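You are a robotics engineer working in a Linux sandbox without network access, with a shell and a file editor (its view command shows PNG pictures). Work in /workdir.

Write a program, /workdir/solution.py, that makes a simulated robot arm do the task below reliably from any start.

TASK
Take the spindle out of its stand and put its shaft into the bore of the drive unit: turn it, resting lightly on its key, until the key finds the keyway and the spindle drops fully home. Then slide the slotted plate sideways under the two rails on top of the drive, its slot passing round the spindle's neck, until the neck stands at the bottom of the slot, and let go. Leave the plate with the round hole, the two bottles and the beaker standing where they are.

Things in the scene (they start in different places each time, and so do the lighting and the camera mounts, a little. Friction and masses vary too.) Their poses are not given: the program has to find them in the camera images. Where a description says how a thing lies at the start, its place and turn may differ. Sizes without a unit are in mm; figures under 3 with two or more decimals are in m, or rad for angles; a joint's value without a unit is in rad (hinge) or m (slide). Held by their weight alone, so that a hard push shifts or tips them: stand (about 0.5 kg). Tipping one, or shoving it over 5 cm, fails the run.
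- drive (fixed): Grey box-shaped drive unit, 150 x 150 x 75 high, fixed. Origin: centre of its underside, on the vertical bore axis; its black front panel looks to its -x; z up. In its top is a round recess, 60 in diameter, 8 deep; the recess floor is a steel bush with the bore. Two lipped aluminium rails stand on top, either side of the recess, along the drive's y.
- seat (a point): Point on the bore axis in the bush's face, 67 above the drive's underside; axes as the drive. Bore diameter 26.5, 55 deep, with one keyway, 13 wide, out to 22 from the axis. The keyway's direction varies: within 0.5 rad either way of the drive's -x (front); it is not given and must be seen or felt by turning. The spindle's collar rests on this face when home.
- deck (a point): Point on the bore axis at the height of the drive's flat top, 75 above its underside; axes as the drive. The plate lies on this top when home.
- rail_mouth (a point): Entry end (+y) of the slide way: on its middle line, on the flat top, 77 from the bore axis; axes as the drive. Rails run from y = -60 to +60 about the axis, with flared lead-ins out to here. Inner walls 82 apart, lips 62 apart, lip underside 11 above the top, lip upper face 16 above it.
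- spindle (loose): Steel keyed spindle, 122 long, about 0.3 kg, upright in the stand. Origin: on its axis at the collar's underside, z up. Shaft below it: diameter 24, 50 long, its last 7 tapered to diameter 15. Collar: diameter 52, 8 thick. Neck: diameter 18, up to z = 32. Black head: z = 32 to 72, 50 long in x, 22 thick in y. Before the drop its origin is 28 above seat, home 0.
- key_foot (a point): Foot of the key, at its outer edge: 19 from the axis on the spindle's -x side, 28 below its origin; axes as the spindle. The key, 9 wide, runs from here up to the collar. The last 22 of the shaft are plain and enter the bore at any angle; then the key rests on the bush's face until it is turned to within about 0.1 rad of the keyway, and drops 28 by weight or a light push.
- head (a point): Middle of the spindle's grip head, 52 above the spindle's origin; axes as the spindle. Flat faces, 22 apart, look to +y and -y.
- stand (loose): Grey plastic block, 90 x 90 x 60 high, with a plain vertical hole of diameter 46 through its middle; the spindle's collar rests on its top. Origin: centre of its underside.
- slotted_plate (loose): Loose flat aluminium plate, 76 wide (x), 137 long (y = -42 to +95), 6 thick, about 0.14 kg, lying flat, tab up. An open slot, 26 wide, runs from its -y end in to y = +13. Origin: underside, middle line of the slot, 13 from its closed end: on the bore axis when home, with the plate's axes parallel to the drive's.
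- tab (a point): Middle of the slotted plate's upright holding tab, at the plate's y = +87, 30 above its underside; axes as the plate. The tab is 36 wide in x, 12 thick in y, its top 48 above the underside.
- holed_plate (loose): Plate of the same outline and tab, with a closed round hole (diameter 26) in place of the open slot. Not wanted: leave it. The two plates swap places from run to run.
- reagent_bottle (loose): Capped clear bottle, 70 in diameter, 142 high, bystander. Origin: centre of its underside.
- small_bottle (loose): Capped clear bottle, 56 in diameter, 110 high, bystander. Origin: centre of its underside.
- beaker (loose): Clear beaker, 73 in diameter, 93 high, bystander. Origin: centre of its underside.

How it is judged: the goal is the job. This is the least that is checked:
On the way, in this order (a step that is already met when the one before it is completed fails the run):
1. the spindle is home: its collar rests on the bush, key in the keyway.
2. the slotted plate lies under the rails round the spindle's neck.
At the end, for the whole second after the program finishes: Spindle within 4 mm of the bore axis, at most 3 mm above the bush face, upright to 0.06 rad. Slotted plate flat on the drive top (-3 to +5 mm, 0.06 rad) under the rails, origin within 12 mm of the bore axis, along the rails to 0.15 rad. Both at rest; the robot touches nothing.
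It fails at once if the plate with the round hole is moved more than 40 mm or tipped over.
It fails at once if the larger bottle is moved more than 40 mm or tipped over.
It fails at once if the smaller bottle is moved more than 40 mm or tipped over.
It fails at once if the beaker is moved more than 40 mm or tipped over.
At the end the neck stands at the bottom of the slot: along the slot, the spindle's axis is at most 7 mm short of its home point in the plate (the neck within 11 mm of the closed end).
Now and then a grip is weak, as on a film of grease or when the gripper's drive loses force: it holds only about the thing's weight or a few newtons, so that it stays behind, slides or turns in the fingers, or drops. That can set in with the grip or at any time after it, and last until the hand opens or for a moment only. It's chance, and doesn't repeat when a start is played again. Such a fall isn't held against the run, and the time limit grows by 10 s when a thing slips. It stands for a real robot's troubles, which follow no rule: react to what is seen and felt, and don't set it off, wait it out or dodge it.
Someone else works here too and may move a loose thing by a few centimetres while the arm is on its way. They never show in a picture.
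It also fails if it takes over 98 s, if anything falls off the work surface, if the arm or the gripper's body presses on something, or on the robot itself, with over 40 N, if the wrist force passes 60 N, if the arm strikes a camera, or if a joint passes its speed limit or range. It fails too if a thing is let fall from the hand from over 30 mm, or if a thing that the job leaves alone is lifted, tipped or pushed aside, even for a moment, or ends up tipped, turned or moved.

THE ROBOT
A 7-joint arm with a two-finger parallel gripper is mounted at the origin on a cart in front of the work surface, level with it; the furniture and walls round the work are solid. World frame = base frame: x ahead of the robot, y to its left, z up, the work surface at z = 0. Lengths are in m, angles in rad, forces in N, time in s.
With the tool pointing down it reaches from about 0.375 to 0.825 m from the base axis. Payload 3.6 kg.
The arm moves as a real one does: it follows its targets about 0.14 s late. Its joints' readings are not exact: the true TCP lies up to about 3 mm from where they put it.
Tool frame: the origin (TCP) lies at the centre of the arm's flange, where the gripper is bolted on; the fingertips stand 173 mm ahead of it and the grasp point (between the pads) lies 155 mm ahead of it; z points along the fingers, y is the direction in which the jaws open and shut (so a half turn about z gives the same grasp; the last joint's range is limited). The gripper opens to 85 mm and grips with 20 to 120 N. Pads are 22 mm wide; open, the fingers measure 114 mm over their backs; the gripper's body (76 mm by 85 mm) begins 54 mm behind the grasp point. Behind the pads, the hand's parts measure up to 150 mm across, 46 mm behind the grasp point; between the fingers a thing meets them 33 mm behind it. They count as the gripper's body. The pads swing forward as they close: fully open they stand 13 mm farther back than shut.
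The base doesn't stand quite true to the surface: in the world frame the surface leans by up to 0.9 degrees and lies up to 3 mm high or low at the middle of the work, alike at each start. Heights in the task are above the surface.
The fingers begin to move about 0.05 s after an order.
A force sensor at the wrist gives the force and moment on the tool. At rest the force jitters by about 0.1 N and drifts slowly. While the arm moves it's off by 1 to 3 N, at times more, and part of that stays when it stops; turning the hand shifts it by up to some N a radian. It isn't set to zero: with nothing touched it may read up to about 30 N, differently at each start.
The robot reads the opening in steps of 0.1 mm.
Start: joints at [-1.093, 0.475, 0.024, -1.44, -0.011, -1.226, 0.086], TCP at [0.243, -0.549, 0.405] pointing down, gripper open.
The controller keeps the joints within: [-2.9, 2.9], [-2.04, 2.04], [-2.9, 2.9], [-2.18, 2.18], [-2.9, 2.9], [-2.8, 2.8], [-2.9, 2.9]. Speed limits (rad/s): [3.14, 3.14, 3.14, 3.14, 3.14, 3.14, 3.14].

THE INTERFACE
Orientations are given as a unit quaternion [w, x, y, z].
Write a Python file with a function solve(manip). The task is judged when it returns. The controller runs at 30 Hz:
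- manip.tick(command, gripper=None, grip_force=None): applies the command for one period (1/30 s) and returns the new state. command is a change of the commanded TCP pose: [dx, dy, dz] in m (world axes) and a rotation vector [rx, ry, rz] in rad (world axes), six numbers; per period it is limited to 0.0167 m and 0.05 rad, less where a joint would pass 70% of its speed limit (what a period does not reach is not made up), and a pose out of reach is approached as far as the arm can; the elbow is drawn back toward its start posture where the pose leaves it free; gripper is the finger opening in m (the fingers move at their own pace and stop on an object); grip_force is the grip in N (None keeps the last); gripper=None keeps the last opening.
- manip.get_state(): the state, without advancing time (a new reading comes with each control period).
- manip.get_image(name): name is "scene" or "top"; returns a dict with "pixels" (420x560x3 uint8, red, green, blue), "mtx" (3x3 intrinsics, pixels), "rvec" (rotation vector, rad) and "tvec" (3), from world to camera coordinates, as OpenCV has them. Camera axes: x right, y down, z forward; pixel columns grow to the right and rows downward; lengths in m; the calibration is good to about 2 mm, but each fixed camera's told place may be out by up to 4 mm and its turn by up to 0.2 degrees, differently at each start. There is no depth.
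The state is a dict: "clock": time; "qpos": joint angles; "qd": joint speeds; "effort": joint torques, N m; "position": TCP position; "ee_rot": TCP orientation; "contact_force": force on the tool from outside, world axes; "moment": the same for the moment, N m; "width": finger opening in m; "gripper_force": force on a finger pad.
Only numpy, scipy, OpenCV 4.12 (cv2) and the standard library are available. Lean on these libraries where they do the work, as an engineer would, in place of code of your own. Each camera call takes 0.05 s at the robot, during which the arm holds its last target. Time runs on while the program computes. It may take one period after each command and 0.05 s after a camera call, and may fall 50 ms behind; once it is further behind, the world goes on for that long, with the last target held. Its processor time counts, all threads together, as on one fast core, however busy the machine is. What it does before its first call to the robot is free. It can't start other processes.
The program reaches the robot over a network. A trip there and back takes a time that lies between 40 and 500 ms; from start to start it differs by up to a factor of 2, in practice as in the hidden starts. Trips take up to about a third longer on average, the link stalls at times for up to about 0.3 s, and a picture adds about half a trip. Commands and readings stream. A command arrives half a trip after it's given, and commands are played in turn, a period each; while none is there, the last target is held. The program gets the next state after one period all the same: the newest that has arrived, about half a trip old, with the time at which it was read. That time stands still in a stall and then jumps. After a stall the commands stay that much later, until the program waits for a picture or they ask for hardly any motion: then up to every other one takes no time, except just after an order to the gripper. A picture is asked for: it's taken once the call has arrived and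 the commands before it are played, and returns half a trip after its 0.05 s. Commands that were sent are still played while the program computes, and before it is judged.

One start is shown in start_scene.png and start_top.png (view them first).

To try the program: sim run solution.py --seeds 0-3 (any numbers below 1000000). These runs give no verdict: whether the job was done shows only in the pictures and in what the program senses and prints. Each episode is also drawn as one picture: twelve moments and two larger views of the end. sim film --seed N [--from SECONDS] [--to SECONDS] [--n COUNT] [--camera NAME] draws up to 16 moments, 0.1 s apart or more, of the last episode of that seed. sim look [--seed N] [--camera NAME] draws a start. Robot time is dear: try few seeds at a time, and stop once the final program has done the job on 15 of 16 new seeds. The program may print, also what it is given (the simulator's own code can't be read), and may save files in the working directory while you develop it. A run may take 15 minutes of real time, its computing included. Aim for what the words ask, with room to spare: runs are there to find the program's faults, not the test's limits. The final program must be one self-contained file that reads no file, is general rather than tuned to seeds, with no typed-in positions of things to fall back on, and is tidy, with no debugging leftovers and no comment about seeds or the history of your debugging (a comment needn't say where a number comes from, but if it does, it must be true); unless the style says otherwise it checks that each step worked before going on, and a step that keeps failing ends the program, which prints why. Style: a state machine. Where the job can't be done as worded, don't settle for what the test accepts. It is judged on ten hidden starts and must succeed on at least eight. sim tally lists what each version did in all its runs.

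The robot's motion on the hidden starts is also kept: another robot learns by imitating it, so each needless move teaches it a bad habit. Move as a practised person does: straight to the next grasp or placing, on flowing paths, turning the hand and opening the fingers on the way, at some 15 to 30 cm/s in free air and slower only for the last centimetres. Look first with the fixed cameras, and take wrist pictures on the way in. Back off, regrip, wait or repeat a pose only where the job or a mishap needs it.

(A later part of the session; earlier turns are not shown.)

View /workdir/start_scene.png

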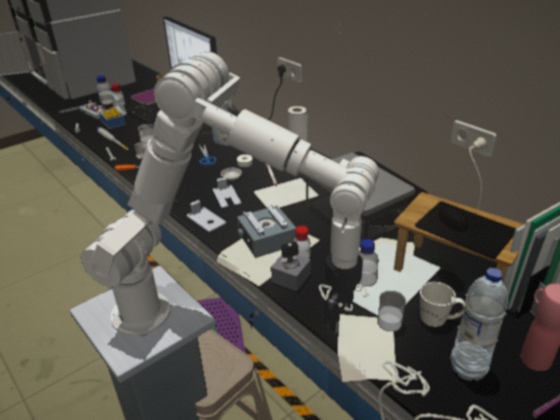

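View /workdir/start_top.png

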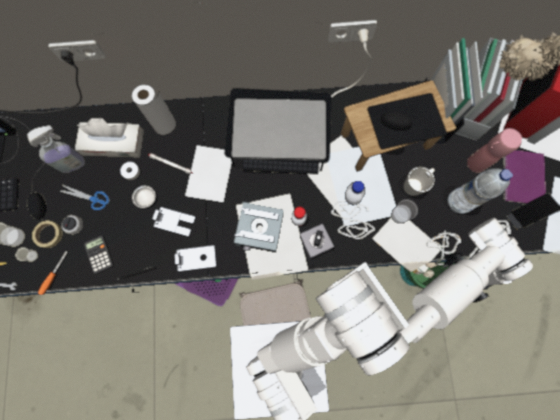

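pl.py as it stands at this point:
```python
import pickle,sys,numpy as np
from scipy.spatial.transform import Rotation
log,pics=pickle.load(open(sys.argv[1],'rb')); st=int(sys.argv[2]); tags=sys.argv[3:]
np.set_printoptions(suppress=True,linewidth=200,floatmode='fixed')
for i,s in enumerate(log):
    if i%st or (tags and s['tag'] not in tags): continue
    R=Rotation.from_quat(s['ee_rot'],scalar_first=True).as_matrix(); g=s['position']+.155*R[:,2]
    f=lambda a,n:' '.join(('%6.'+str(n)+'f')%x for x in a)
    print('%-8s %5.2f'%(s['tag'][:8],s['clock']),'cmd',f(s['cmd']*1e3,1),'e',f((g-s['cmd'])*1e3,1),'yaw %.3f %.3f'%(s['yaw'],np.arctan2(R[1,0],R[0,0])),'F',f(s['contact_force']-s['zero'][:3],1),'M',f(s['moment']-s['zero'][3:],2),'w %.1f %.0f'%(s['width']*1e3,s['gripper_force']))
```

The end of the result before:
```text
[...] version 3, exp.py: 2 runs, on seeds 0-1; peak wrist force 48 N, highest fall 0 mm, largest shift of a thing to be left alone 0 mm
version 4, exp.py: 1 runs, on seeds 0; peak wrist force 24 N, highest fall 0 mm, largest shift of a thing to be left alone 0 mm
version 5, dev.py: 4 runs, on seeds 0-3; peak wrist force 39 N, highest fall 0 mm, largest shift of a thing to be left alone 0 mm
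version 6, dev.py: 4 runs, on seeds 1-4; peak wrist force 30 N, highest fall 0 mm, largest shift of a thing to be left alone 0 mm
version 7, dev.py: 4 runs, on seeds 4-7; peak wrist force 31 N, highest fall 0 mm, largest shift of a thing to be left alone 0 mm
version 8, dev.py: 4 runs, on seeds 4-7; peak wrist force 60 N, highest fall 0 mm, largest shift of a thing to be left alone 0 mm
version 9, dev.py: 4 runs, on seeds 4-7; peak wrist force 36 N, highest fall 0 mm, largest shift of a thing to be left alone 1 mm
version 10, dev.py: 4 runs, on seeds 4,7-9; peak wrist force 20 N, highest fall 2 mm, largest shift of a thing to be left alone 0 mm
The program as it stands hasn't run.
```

View /workdir/start_scene.png

View /workdir/start_top.png

```bash
cd /workdir && python pl.py logs/L7.pkl 2 find_keyway seat_spindle | cut -c1-170; python pl.py logs/L9.pkl 3 find_keyway seat_spindle | cut -c1-170
```

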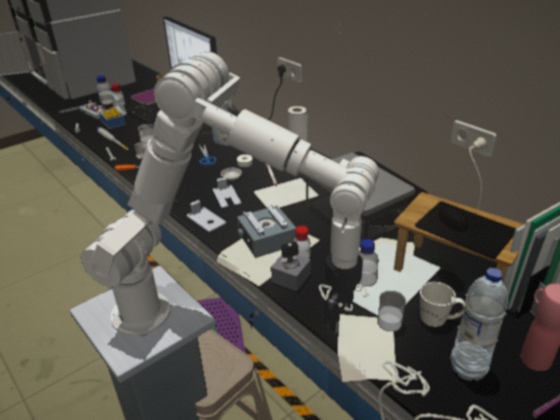

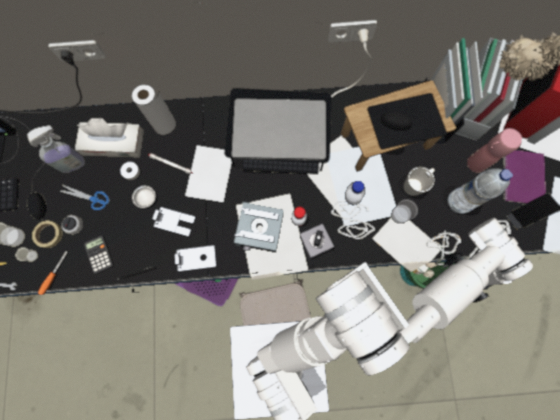

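```text
find_key 10.77 cmd  580.9   49.2  147.1 e   -0.2    0.0   -0.3 yaw -0.601 -0.619 F   -3.6   -1.4    7.2 M  -0.29   1.08   0.00 w 21.6 68
find_key 10.83 cmd  580.8   49.2  147.1 e   -0.0    0.0   -0.4 yaw -0.573 -0.619 F   -4.3   -1.5    9.5 M  -0.30   1.22   0.01 w 21.6 69
find_key 10.89 cmd  580.7   49.2  147.1 e    0.1   -0.0   -0.4 yaw -0.545 -0.618 F   -4.6   -1.3   10.4 M  -0.28   1.29   0.01 w 21.6 69
find_key 10.97 cmd  580.6   49.2  147.2 e    0.1   -0.0   -0.5 yaw -0.517 -0.618 F   -4.2   -1.3   10.4 M  -0.26   1.23  -0.01 w 21.6 69
find_key 11.03 cmd  580.5   49.2  147.3 e    0.3    0.0   -0.5 yaw -0.489 -0.613 F   -3.5   -1.4   10.6 M  -0.24   1.19  -0.03 w 21.6 68
find_key 11.09 cmd  580.5   49.2  147.3 e    0.4    0.1   -0.6 yaw -0.461 -0.599 F   -5.0   -2.3   12.3 M  -0.49   1.49  -0.04 w 21.6 68
find_key 11.17 cmd  580.4   49.2  147.4 e    0.7   -0.0   -0.8 yaw -0.433 -0.573 F   -5.9   -1.7   18.9 M  -0.30   1.67  -0.06 w 21.6 69
find_key 11.23 cmd  580.2   49.2  147.5 e    1.0   -0.2   -1.1 yaw -0.405 -0.547 F   -6.2   -1.2   22.1 M  -0.15   1.79  -0.06 w 21.6 69
find_key 11.28 cmd  580.1   49.2  147.7 e    1.2   -0.1   -1.3 yaw -0.377 -0.527 F   -5.4   -1.5   21.6 M  -0.18   1.65  -0.06 w 21.6 69
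find_key 11.37 cmd  580.0   49.2  147.9 e    1.2   -0.1   -1.5 yaw -0.349 -0.492 F   -4.4   -1.1   20.2 M  -0.19   1.37  -0.06 w 21.6 69
find_key 11.37 cmd  579.8   49.2  148.1 e    1.3   -0.1   -1.7 yaw -0.321 -0.492 F   -4.4   -1.1   20.2 M  -0.19   1.37  -0.06 w 21.6 69
find_key 11.37 cmd  579.8   49.2  148.1 e    1.3   -0.1   -1.7 yaw -0.321 -0.492 F   -4.4   -1.1   20.2 M  -0.19   1.37  -0.06 w 21.6 69
find_key 11.37 cmd  579.8   49.2  148.1 e    1.3   -0.1   -1.7 yaw -0.321 -0.492 F   -4.4   -1.1   20.2 M  -0.19   1.37  -0.06 w 21.6 69
find_key 11.63 cmd  579.8   49.2  148.1 e    1.1    0.1   -1.6 yaw -0.321 -0.388 F   -2.6   -1.2   17.1 M  -0.19   0.83  -0.06 w 21.6 68
find_key 11.68 cmd  579.8   49.2  148.2 e    1.1    0.1   -1.7 yaw -0.307 -0.380 F   -2.4   -1.3   16.9 M  -0.20   0.81  -0.05 w 21.6 68
find_key 11.75 cmd  579.8   49.2  148.4 e    1.1    0.1   -1.8 yaw -0.279 -0.374 F   -2.4   -1.3   16.8 M  -0.20   0.80  -0.05 w 21.6 68
find_key 11.82 cmd  579.7   49.2  148.5 e    1.1    0.2   -2.0 yaw -0.251 -0.365 F   -2.2   -1.3   15.7 M  -0.21   0.76  -0.05 w 21.6 68
find_key 11.90 cmd  579.7   49.2  148.6 e    1.1    0.2   -2.1 yaw -0.223 -0.347 F   -2.3   -0.4   15.2 M  -0.22   0.66  -0.05 w 21.6 68
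find_key 11.93 cmd  579.6   49.2  148.8 e    1.1    0.3   -2.2 yaw -0.195 -0.342 F   -1.5   -1.1   14.9 M  -0.23   0.63  -0.05 w 21.6 68
find_key 12.03 cmd  579.6   49.2  148.8 e    1.1    0.3   -2.3 yaw -0.181 -0.332 F   -1.9   -1.1   15.0 M  -0.24   0.68  -0.05 w 21.6 68
find_key 12.07 cmd  579.6   49.2  148.9 e    1.1    0.3   -2.3 yaw -0.167 -0.329 F   -2.1   -1.5   14.9 M  -0.23   0.68  -0.05 w 21.6 68
find_key 12.16 cmd  579.5   49.2  149.0 e    1.1    0.3   -2.5 yaw -0.139 -0.321 F   -1.9   -1.1   15.0 M  -0.23   0.71  -0.05 w 21.6 68
find_key 12.20 cmd  579.5   49.2  149.1 e    1.2    0.3   -2.6 yaw -0.111 -0.312 F   -2.2   -1.5   14.5 M  -0.34   0.75  -0.05 w 21.6 68
find_key 12.30 cmd  579.5   49.2  149.2 e    1.1    0.4   -2.7 yaw -0.083 -0.279 F   -1.7   -1.2   13.2 M  -0.29   0.56  -0.03 w 21.6 68
find_key 12.34 cmd  579.4   49.2  149.3 e    1.1    0.4   -2.8 yaw -0.055 -0.262 F   -1.9   -1.0   12.6 M  -0.28   0.52  -0.03 w 21.6 68
find_key 12.43 cmd  579.4   49.2  149.4 e    1.0    0.5   -2.9 yaw -0.027 -0.225 F   -2.1   -1.4   11.5 M  -0.29   0.44  -0.02 w 21.6 68
find_key 12.49 cmd  579.4   49.2  149.5 e    1.0    0.6   -2.9 yaw 0.001 -0.207 F   -1.6   -1.0   11.1 M  -0.28   0.40  -0.03 w 21.6 68
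find_key 12.55 cmd  579.4   49.2  149.6 e    1.0    0.6   -3.0 yaw 0.029 -0.192 F   -1.6   -1.2   10.5 M  -0.30   0.38  -0.02 w 21.6 68
find_key 12.63 cmd  579.4   49.2  149.6 e    0.9    0.7   -3.1 yaw 0.057 -0.165 F   -1.0   -0.8    9.8 M  -0.30   0.33  -0.02 w 21.6 68
find_key 12.70 cmd  579.4   49.2  149.7 e    0.9    0.7   -3.1 yaw 0.085 -0.139 F   -1.6   -1.1    9.6 M  -0.31   0.28  -0.01 w 21.6 68
find_key 12.76 cmd  579.4   49.2  149.7 e    0.8    0.8   -3.2 yaw 0.113 -0.116 F   -1.1   -1.1    8.9 M  -0.31   0.25  -0.01 w 21.6 68
find_key 12.82 cmd  579.4   49.2  149.8 e    0.8    0.9   -3.2 yaw 0.141 -0.092 F   -0.8   -1.2    8.3 M  -0.32   0.22  -0.01 w 21.6 68
find_key 12.90 cmd  579.4   49.2  149.8 e    0.7    0.9   -3.3 yaw 0.169 -0.057 F   -1.2   -0.9    7.8 M  -0.33   0.20  -0.01 w 21.6 68
find_key 12.97 cmd  579.4   49.2  149.8 e    0.6    0.9   -3.3 yaw 0.197 -0.029 F   -1.2   -1.0    6.9 M  -0.34   0.18  -0.00 w 21.6 68
find_key 13.03 cmd  579.4   49.2  149.9 e    0.6    0.9   -3.4 yaw 0.225 -0.005 F   -0.9   -1.2    6.5 M  -0.35   0.15   0.01 w 21.6 68
find_key 13.09 cmd  579.4   49.2  149.9 e    0.5    0.9   -3.4 yaw 0.253 0.023 F   -1.2   -1.4    5.7 M  -0.36   0.11   0.02 w 21.6 68
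find_key 13.16 cmd  579.4   49.2  149.9 e    0.4    0.9   -3.6 yaw 0.281 0.051 F   -0.8   -1.8    1.2 M  -0.41   0.07   0.02 w 21.6 68
find_key 13.22 cmd  579.4   49.2  149.8 e   -0.0    0.9   -4.1 yaw 0.309 0.078 F   -0.5   -1.8   -0.2 M  -0.41  -0.09   0.02 w 21.6 68
find_key 13.30 cmd  579.4   49.2  149.7 e    0.1    0.9   -4.1 yaw 0.309 0.111 F   -0.1   -1.7    0.3 M  -0.42  -0.09   0.03 w 21.6 68
find_key 13.36 cmd  579.4   49.2  149.6 e    0.1    0.9   -3.9 yaw 0.309 0.135 F   -0.7   -1.8    0.3 M  -0.41  -0.07   0.03 w 21.6 68
find_key 13.43 cmd  579.4   49.1  149.4 e    0.1    1.0   -3.7 yaw 0.309 0.163 F   -0.9   -1.6    0.2 M  -0.40  -0.07   0.04 w 21.6 68
find_key 13.50 cmd  579.4   49.1  149.1 e    0.1    1.0   -3.4 yaw 0.309 0.195 F   -0.7   -1.4    0.4 M  -0.39  -0.07   0.04 w 21.6 68
find_key 13.56 cmd  579.4   49.1  148.8 e    0.1    1.0   -3.1 yaw 0.309 0.219 F   -0.8   -2.0    0.0 M  -0.38  -0.07   0.05 w 21.6 68
find_key 13.63 cmd  579.4   49.1  148.4 e    0.1    1.1   -2.7 yaw 0.309 0.251 F   -1.0   -1.7    0.6 M  -0.35  -0.07   0.05 w 21.6 68
find_key 13.68 cmd  579.4   49.1  148.0 e    0.1    1.1   -2.3 yaw 0.309 0.268 F   -0.8   -2.0    0.2 M  -0.35  -0.07   0.05 w 21.6 68
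find_key 13.77 cmd  579.4   49.1  147.6 e    0.1    1.1   -1.8 yaw 0.309 0.293 F   -1.0   -1.7    0.1 M  -0.36  -0.03   0.06 w 21.6 68
find_key 13.82 cmd  579.4   49.1  147.2 e    0.1    1.1   -0.9 yaw 0.309 0.300 F   -1.1   -1.3    0.1 M  -0.30  -0.02   0.05 w 21.6 68
find_key 13.89 cmd  579.4   49.1  146.8 e    0.0    1.1   -0.0 yaw 0.309 0.305 F   -1.2   -0.3    0.2 M  -0.01   0.03   0.05 w 21.6 68
find_key 13.95 cmd  579.4   49.1  146.4 e   -0.2    0.9    0.7 yaw 0.309 0.306 F   -1.6   -0.1    0.2 M   0.02   0.03   0.05 w 21.6 68
find_key 14.03 cmd  579.4   49.1  146.0 e   -0.5    0.5    1.2 yaw 0.309 0.306 F   -1.3    0.3    0.3 M   0.01   0.03   0.06 w 21.6 68
find_key 14.07 cmd  579.4   49.1  145.6 e   -0.7    0.3    1.6 yaw 0.309 0.306 F   -1.4   -0.1    0.2 M   0.01   0.04   0.05 w 21.6 68
find_key 14.13 cmd  579.4   49.1  145.2 e   -1.1    0.2    2.0 yaw 0.309 0.305 F   -1.4   -0.2    0.3 M   0.01   0.03   0.05 w 21.6 68
find_key 14.22 cmd  579.4   49.1  144.8 e   -1.2    0.1    2.5 yaw 0.309 0.305 F   -1.3   -0.2    0.5 M   0.01   0.03   0.06 w 21.6 68
find_key 14.29 cmd  579.4   49.1  144.4 e   -1.3    0.1    2.9 yaw 0.309 0.305 F   -1.3   -0.3    0.3 M   0.00   0.02   0.06 w 21.6 68
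find_key 14.35 cmd  579.4   49.1  144.0 e   -1.1    0.1    3.6 yaw 0.309 0.305 F   -1.2   -0.4    0.2 M   0.01   0.05   0.05 w 21.6 68
find_key 14.43 cmd  579.4   49.1  143.6 e   -0.6    0.3    4.4 yaw 0.309 0.305 F   -1.3   -0.1    0.2 M   0.01   0.04   0.06 w 21.6 68
find_key 14.50 cmd  579.4   49.1  143.2 e   -0.2    0.3    4.7 yaw 0.309 0.305 F   -1.3   -0.4    0.3 M   0.01   0.03   0.05 w 21.6 68
find_key 14.56 cmd  579.4   49.1  142.8 e   -0.2    0.4    4.5 yaw 0.309 0.305 F   -1.2   -0.0   -0.0 M   0.01   0.05   0.05 w 21.6 68
find_key 14.62 cmd  579.4   49.1  142.4 e   -0.1    0.4    4.2 yaw 0.309 0.305 F   -1.4    0.1    2.2 M   0.02   0.08   0.05 w 21.6 68
find_key 14.70 cmd  579.4   49.1  142.0 e   -0.0    0.3    4.2 yaw 0.309 0.305 F   -1.8    0.2    5.3 M   0.02   0.15   0.05 w 21.6 68
find_key 14.77 cmd  579.4   49.1  142.0 e    0.2    0.3    3.9 yaw 0.337 0.303 F   -1.9    0.1    8.2 M   0.02   0.30   0.04 w 21.6 68
find_key 14.80 cmd  579.4   49.1  142.0 e    0.3    0.5    3.3 yaw 0.365 0.303 F   -1.5    0.5    0.5 M   0.14   0.04   0.05 w 21.6 67
seat_spi 14.88 cmd  579.4   49.1  141.9 e    0.2    0.9    2.1 yaw 0.379 0.304 F   -1.5    0.3    0.7 M   0.14   0.08   0.04 w 21.6 67
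seat_spi 14.96 cmd  579.4   49.1  139.9 e    0.0    1.0    3.3 yaw 0.379 0.305 F   -1.0    0.0    0.4 M   0.14   0.06   0.04 w 21.6 67
seat_spi 15.03 cmd  579.4   49.1  137.9 e   -0.1    1.0    4.8 yaw 0.379 0.305 F   -1.5    0.5    0.3 M   0.15   0.05   0.04 w 21.6 67
seat_spi 15.10 cmd  579.4   49.1  135.9 e   -0.2    0.9    6.3 yaw 0.379 0.305 F   -1.3    0.6    0.6 M   0.18   0.05   0.04 w 21.6 67
seat_spi 15.17 cmd  579.4   49.1  133.9 e   -0.3    1.0    7.9 yaw 0.379 0.308 F   -1.3    0.6    0.4 M   0.10   0.07   0.03 w 21.6 67
seat_spi 15.21 cmd  579.4   49.1  131.9 e   -0.3    1.0    9.9 yaw 0.379 0.315 F   -1.3    0.1    0.5 M   0.05   0.07  -0.01 w 21.6 67
seat_spi 15.30 cmd  579.4   49.1  129.9 e   -0.4    1.1   11.8 yaw 0.379 0.339 F   -1.2   -0.5    2.1 M  -0.16   0.01  -0.25 w 21.5 66
seat_spi 15.36 cmd  579.4   49.1  127.9 e   -0.1    1.0   13.8 yaw 0.379 0.354 F   -2.0    1.4    2.4 M   0.34   0.19  -0.21 w 21.3 67
seat_spi 15.43 cmd  579.4   49.1  125.9 e    0.3    1.1   15.6 yaw 0.377 0.365 F   -4.5    1.4    6.4 M   0.15   0.80  -0.31 w 21.3 67
seat_spi 15.50 cmd  579.3   49.1  123.9 e    0.8    1.4   16.6 yaw 0.376 0.371 F   -5.2    0.0    7.3 M  -0.19   1.01  -0.31 w 21.3 69
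seat_spi 15.57 cmd  579.3   49.1  122.1 e    0.9    1.3   16.5 yaw 0.374 0.373 F   -6.1    1.9    9.1 M   0.36   1.16  -0.41 w 21.3 69
seat_spi 15.63 cmd  579.2   49.1  120.9 e    0.9    1.4   15.9 yaw 0.372 0.375 F   -6.1    0.3   10.5 M   0.01   1.19  -0.50 w 21.3 69
seat_spi 15.69 cmd  579.2   49.1  133.1 e    0.9    1.5    2.2 yaw 0.372 0.376 F   -6.2    0.6   11.6 M   0.00   1.29  -0.56 w 21.3 69
seat_spi 15.75 cmd  579.2   49.1  139.1 e    0.9    1.5   -5.5 yaw 0.372 0.375 F   -6.2    0.8   12.6 M   0.09   1.37  -0.61 w 21.3 69
seat_spi 15.80 cmd  579.2   49.1  139.1 e    1.0    1.5   -7.1 yaw 0.372 0.376 F   -5.4    1.0   10.0 M   0.14   1.11  -0.49 w 21.3 69
seat_spi 15.89 cmd  579.2   49.1  139.1 e    1.1    1.5   -9.8 yaw 0.372 0.374 F   -6.1    1.3   12.1 M   0.15   1.25  -0.58 w 21.3 69
seat_spi 15.95 cmd  579.2   49.1  139.1 e    1.1    1.5  -11.5 yaw 0.372 0.373 F   -6.5    1.0   12.6 M   0.16   1.27  -0.60 w 21.3 70
find_key 10.11 cmd  523.3   27.2  147.1 e   -0.2    0.3   -0.3 yaw -0.285 -0.290 F   -1.5   -0.4    5.8 M  -0.03   0.42   0.00 w 21.7 66
find_key 10.22 cmd  523.3   27.2  147.1 e   -0.1    0.2   -0.4 yaw -0.243 -0.290 F   -1.4   -0.4   10.0 M   0.01   0.45  -0.01 w 21.7 66
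find_key 10.33 cmd  523.2   27.2  147.2 e   -0.1    0.2   -0.5 yaw -0.201 -0.289 F   -1.2   -0.3   13.9 M   0.06   0.48  -0.01 w 21.7 67
find_key 10.43 cmd  523.2   27.2  147.3 e   -0.1    0.2   -0.7 yaw -0.159 -0.285 F   -0.5   -0.0   13.5 M   0.14   0.31  -0.03 w 21.7 66
find_key 10.53 cmd  523.2   27.2  147.5 e   -0.0    0.4   -0.9 yaw -0.117 -0.260 F   -2.0   -0.8   15.7 M  -0.13   0.62  -0.05 w 21.7 66
find_key 10.62 cmd  523.2   27.2  147.6 e    0.3    0.5   -1.1 yaw -0.075 -0.227 F   -3.4   -1.0   18.0 M  -0.13   1.12  -0.06 w 21.7 66
find_key 10.70 cmd  523.1   27.2  147.9 e    0.8    0.6   -1.5 yaw -0.033 -0.196 F   -2.4   -0.4   18.7 M  -0.06   0.86  -0.06 w 21.5 67
find_key 10.82 cmd  523.0   27.2  148.1 e    1.2    0.7   -1.8 yaw 0.009 -0.148 F   -3.6   -0.4   20.1 M  -0.08   1.21  -0.07 w 21.5 67
find_key 10.93 cmd  522.8   27.2  148.4 e    1.2    0.8   -2.0 yaw 0.051 -0.099 F   -3.5   -0.7   19.0 M  -0.04   1.09  -0.06 w 21.5 67
find_key 11.03 cmd  522.7   27.2  148.7 e    1.3    1.0   -2.3 yaw 0.093 -0.057 F   -3.0    0.0   16.9 M  -0.00   0.91  -0.05 w 21.5 67
find_key 11.12 cmd  522.6   27.2  148.9 e    1.3    1.0   -2.5 yaw 0.135 -0.018 F   -2.9   -0.2   15.8 M  -0.00   0.75  -0.06 w 21.5 67
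find_key 11.21 cmd  522.5   27.2  149.1 e    1.2    1.1   -2.7 yaw 0.177 0.017 F   -2.0   -0.2   13.2 M  -0.04   0.59  -0.06 w 21.5 66
find_key 11.31 cmd  522.5   27.2  149.3 e    1.1    1.1   -2.8 yaw 0.219 0.059 F   -1.9   -0.3   11.8 M  -0.04   0.45  -0.06 w 21.5 66
find_key 11.43 cmd  522.5   27.2  149.4 e    1.0    1.2   -2.9 yaw 0.261 0.111 F   -1.7    0.0    9.9 M  -0.03   0.31  -0.06 w 21.5 66
find_key 11.53 cmd  522.5   27.2  149.5 e    0.9    1.2   -2.9 yaw 0.303 0.150 F   -1.5   -0.7    9.2 M  -0.01   0.25  -0.05 w 21.5 66
find_key 11.63 cmd  522.5   27.2  149.5 e    0.8    1.3   -3.0 yaw 0.345 0.195 F   -1.8   -0.3    7.2 M   0.02   0.19  -0.05 w 21.5 66
find_key 11.72 cmd  522.5   27.2  149.6 e    0.7    1.3   -3.0 yaw 0.387 0.230 F   -1.4   -0.1    6.4 M   0.04   0.16  -0.04 w 21.5 66
find_key 11.83 cmd  522.5   27.2  149.6 e    0.7    1.4   -3.1 yaw 0.429 0.280 F   -1.0    0.7    6.7 M   0.09   0.09  -0.05 w 21.5 66
find_key 11.90 cmd  522.5   27.2  149.6 e    0.6    1.5   -3.1 yaw 0.471 0.308 F   -1.4    0.4    6.0 M   0.13   0.10  -0.04 w 21.5 66
find_key 11.99 cmd  522.5   27.2  149.6 e    0.6    1.6   -3.1 yaw 0.513 0.346 F   -0.9    0.6    6.1 M   0.17   0.06  -0.06 w 21.5 66
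find_key 12.12 cmd  522.5   27.2  149.6 e    0.5    1.6   -3.1 yaw 0.555 0.399 F   -1.3    1.5    4.1 M   0.14   0.01  -0.06 w 21.5 66
find_key 12.12 cmd  522.5   27.2  149.6 e    0.5    1.6   -3.1 yaw 0.583 0.399 F   -1.3    1.5    4.1 M   0.14   0.01  -0.06 w 21.5 66
find_key 12.33 cmd  522.5   27.2  149.6 e    0.1    1.5   -3.7 yaw 0.597 0.491 F   -0.8    0.7    1.0 M   0.09  -0.09  -0.06 w 21.5 67
find_key 12.43 cmd  522.5   27.2  149.4 e    0.0    1.4   -3.2 yaw 0.597 0.519 F   -1.4    0.5    0.9 M   0.10  -0.10  -0.06 w 21.5 67
find_key 12.54 cmd  522.5   27.2  149.1 e    0.1    1.2   -2.0 yaw 0.597 0.554 F   -1.1    0.2    0.9 M   0.11  -0.11  -0.06 w 21.5 67
find_key 12.62 cmd  522.5   27.2  148.7 e    0.0    1.1   -1.2 yaw 0.597 0.571 F   -1.1    1.0    0.5 M   0.11  -0.09  -0.07 w 21.5 67
find_key 12.72 cmd  522.5   27.2  148.1 e   -0.1    0.9   -0.2 yaw 0.597 0.586 F   -1.6    0.5    0.8 M   0.14  -0.11  -0.06 w 21.5 67
find_key 12.83 cmd  522.5   27.2  147.5 e   -0.4   -0.3    0.6 yaw 0.597 0.592 F   -1.5   -0.1    0.6 M   0.09  -0.11  -0.07 w 21.5 67
find_key 12.92 cmd  522.5   27.2  146.9 e   -0.6   -0.3    1.3 yaw 0.597 0.592 F   -1.3    0.2    1.0 M   0.13  -0.11  -0.07 w 21.5 67
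find_key 13.03 cmd  522.5   27.2  146.3 e   -1.1   -0.3    1.9 yaw 0.597 0.592 F   -1.4    0.4    1.0 M   0.14  -0.11  -0.07 w 21.5 67
find_key 13.13 cmd  522.5   27.2  145.7 e   -1.5   -0.2    2.7 yaw 0.597 0.593 F   -1.7    0.3    0.9 M   0.12  -0.08  -0.07 w 21.5 67
find_key 13.23 cmd  522.5   27.2  145.1 e   -1.0   -0.0    3.6 yaw 0.597 0.593 F   -1.4   -0.1    1.0 M   0.12  -0.11  -0.07 w 21.5 67
find_key 13.33 cmd  522.5   27.2  144.5 e   -0.6    0.2    3.3 yaw 0.597 0.593 F   -1.5   -0.1    0.7 M   0.12  -0.10  -0.07 w 21.5 67
find_key 13.42 cmd  522.5   27.2  143.9 e   -0.5    0.3    3.0 yaw 0.597 0.593 F   -1.5    0.3    0.8 M   0.12  -0.11  -0.07 w 21.5 67
find_key 13.53 cmd  522.5   27.2  143.3 e   -0.3    0.3    2.6 yaw 0.597 0.592 F   -1.3    0.4    0.8 M   0.11  -0.10  -0.08 w 21.5 67
find_key 13.61 cmd  522.5   27.2  142.7 e   -0.3    0.3    2.5 yaw 0.597 0.592 F   -1.3    0.3    0.7 M   0.11  -0.11  -0.07 w 21.5 67
seat_spi 13.73 cmd  522.5   27.2  142.1 e   -0.2    0.4    2.2 yaw 0.597 0.592 F   -1.2    0.3    0.7 M   0.11  -0.10  -0.07 w 21.5 67
seat_spi 13.82 cmd  522.5   27.2  139.1 e   -0.2    0.4    4.6 yaw 0.597 0.592 F   -1.4    0.4    0.6 M   0.12  -0.10  -0.07 w 21.5 67
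seat_spi 13.92 cmd  522.5   27.2  136.1 e   -0.2    0.4    7.0 yaw 0.597 0.592 F   -1.1   -0.2    0.8 M   0.11  -0.10  -0.07 w 21.5 67
seat_spi 14.03 cmd  522.5   27.2  133.1 e   -0.1    0.4    9.3 yaw 0.597 0.592 F   -1.1    0.4    0.8 M   0.11  -0.10  -0.08 w 21.5 67
seat_spi 14.13 cmd  522.5   27.2  130.1 e    0.1    0.4   11.3 yaw 0.597 0.592 F   -1.4    0.4    1.0 M   0.12  -0.09  -0.07 w 21.5 67
seat_spi 14.21 cmd  522.5   27.2  127.1 e    0.6    0.5   12.9 yaw 0.597 0.592 F   -1.4    0.4    1.0 M   0.14  -0.05  -0.07 w 21.5 67
seat_spi 14.33 cmd  522.5   27.2  124.1 e    1.0    0.6   12.8 yaw 0.597 0.592 F   -3.3    0.6    1.5 M   0.14   0.48  -0.07 w 21.5 67
seat_spi 14.43 cmd  522.4   27.2  121.6 e    0.9    0.6   12.1 yaw 0.597 0.592 F   -2.5    0.3    1.3 M   0.15   0.29  -0.07 w 21.5 67
seat_spi 14.53 cmd  522.4   27.2  120.2 e    0.8    0.5   10.3 yaw 0.597 0.592 F   -1.7    0.7    1.0 M   0.15   0.11  -0.07 w 21.5 67
seat_spi 14.62 cmd  522.4   27.2  119.7 e    0.7    0.5    8.2 yaw 0.597 0.592 F   -1.4    0.2    0.8 M   0.13  -0.03  -0.07 w 21.5 67
seat_spi 14.72 cmd  522.4   27.2  119.3 e    0.6    0.4    5.5 yaw 0.597 0.592 F   -1.3    0.2    1.0 M   0.11  -0.10  -0.07 w 21.5 67
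seat_spi 14.83 cmd  522.4   27.2  119.0 e    0.2    0.4    2.8 yaw 0.597 0.592 F   -1.6    0.1    1.0 M   0.11  -0.10  -0.07 w 21.5 67
seat_spi 14.93 cmd  522.4   27.2  118.9 e    0.1    0.4    1.4 yaw 0.597 0.592 F   -1.1    0.4    0.7 M   0.11  -0.10  -0.08 w 21.5 67
seat_spi 15.03 cmd  522.4   27.2  118.8 e    0.0    0.4    0.8 yaw 0.597 0.592 F   -1.1    0.5    0.8 M   0.11  -0.10  -0.08 w 21.5 67
seat_spi 15.13 cmd  522.4   27.2  118.7 e   -0.1    0.4    0.4 yaw 0.597 0.592 F   -1.5    0.4    1.0 M   0.11  -0.10  -0.08 w 21.5 67
seat_spi 15.22 cmd  522.4   27.2  118.6 e   -0.1    0.3    0.4 yaw 0.597 0.592 F   -1.6    0.6    4.4 M   0.20  -0.07  -0.06 w 21.5 67
seat_spi 15.32 cmd  522.4   27.2  120.4 e   -0.2    0.3   -1.5 yaw 0.597 0.592 F   -1.6    0.7    7.2 M   0.29  -0.12  -0.07 w 21.5 67
seat_spi 15.43 cmd  522.4   27.2  120.4 e   -0.2    0.3   -1.6 yaw 0.597 0.592 F   -1.5    1.0   11.1 M   0.38  -0.10  -0.07 w 21.5 68
seat_spi 15.52 cmd  522.4   27.2  120.4 e   -0.2    0.3   -1.6 yaw 0.597 0.592 F   -1.7    1.1   13.4 M   0.46  -0.09  -0.07 w 21.5 68
```

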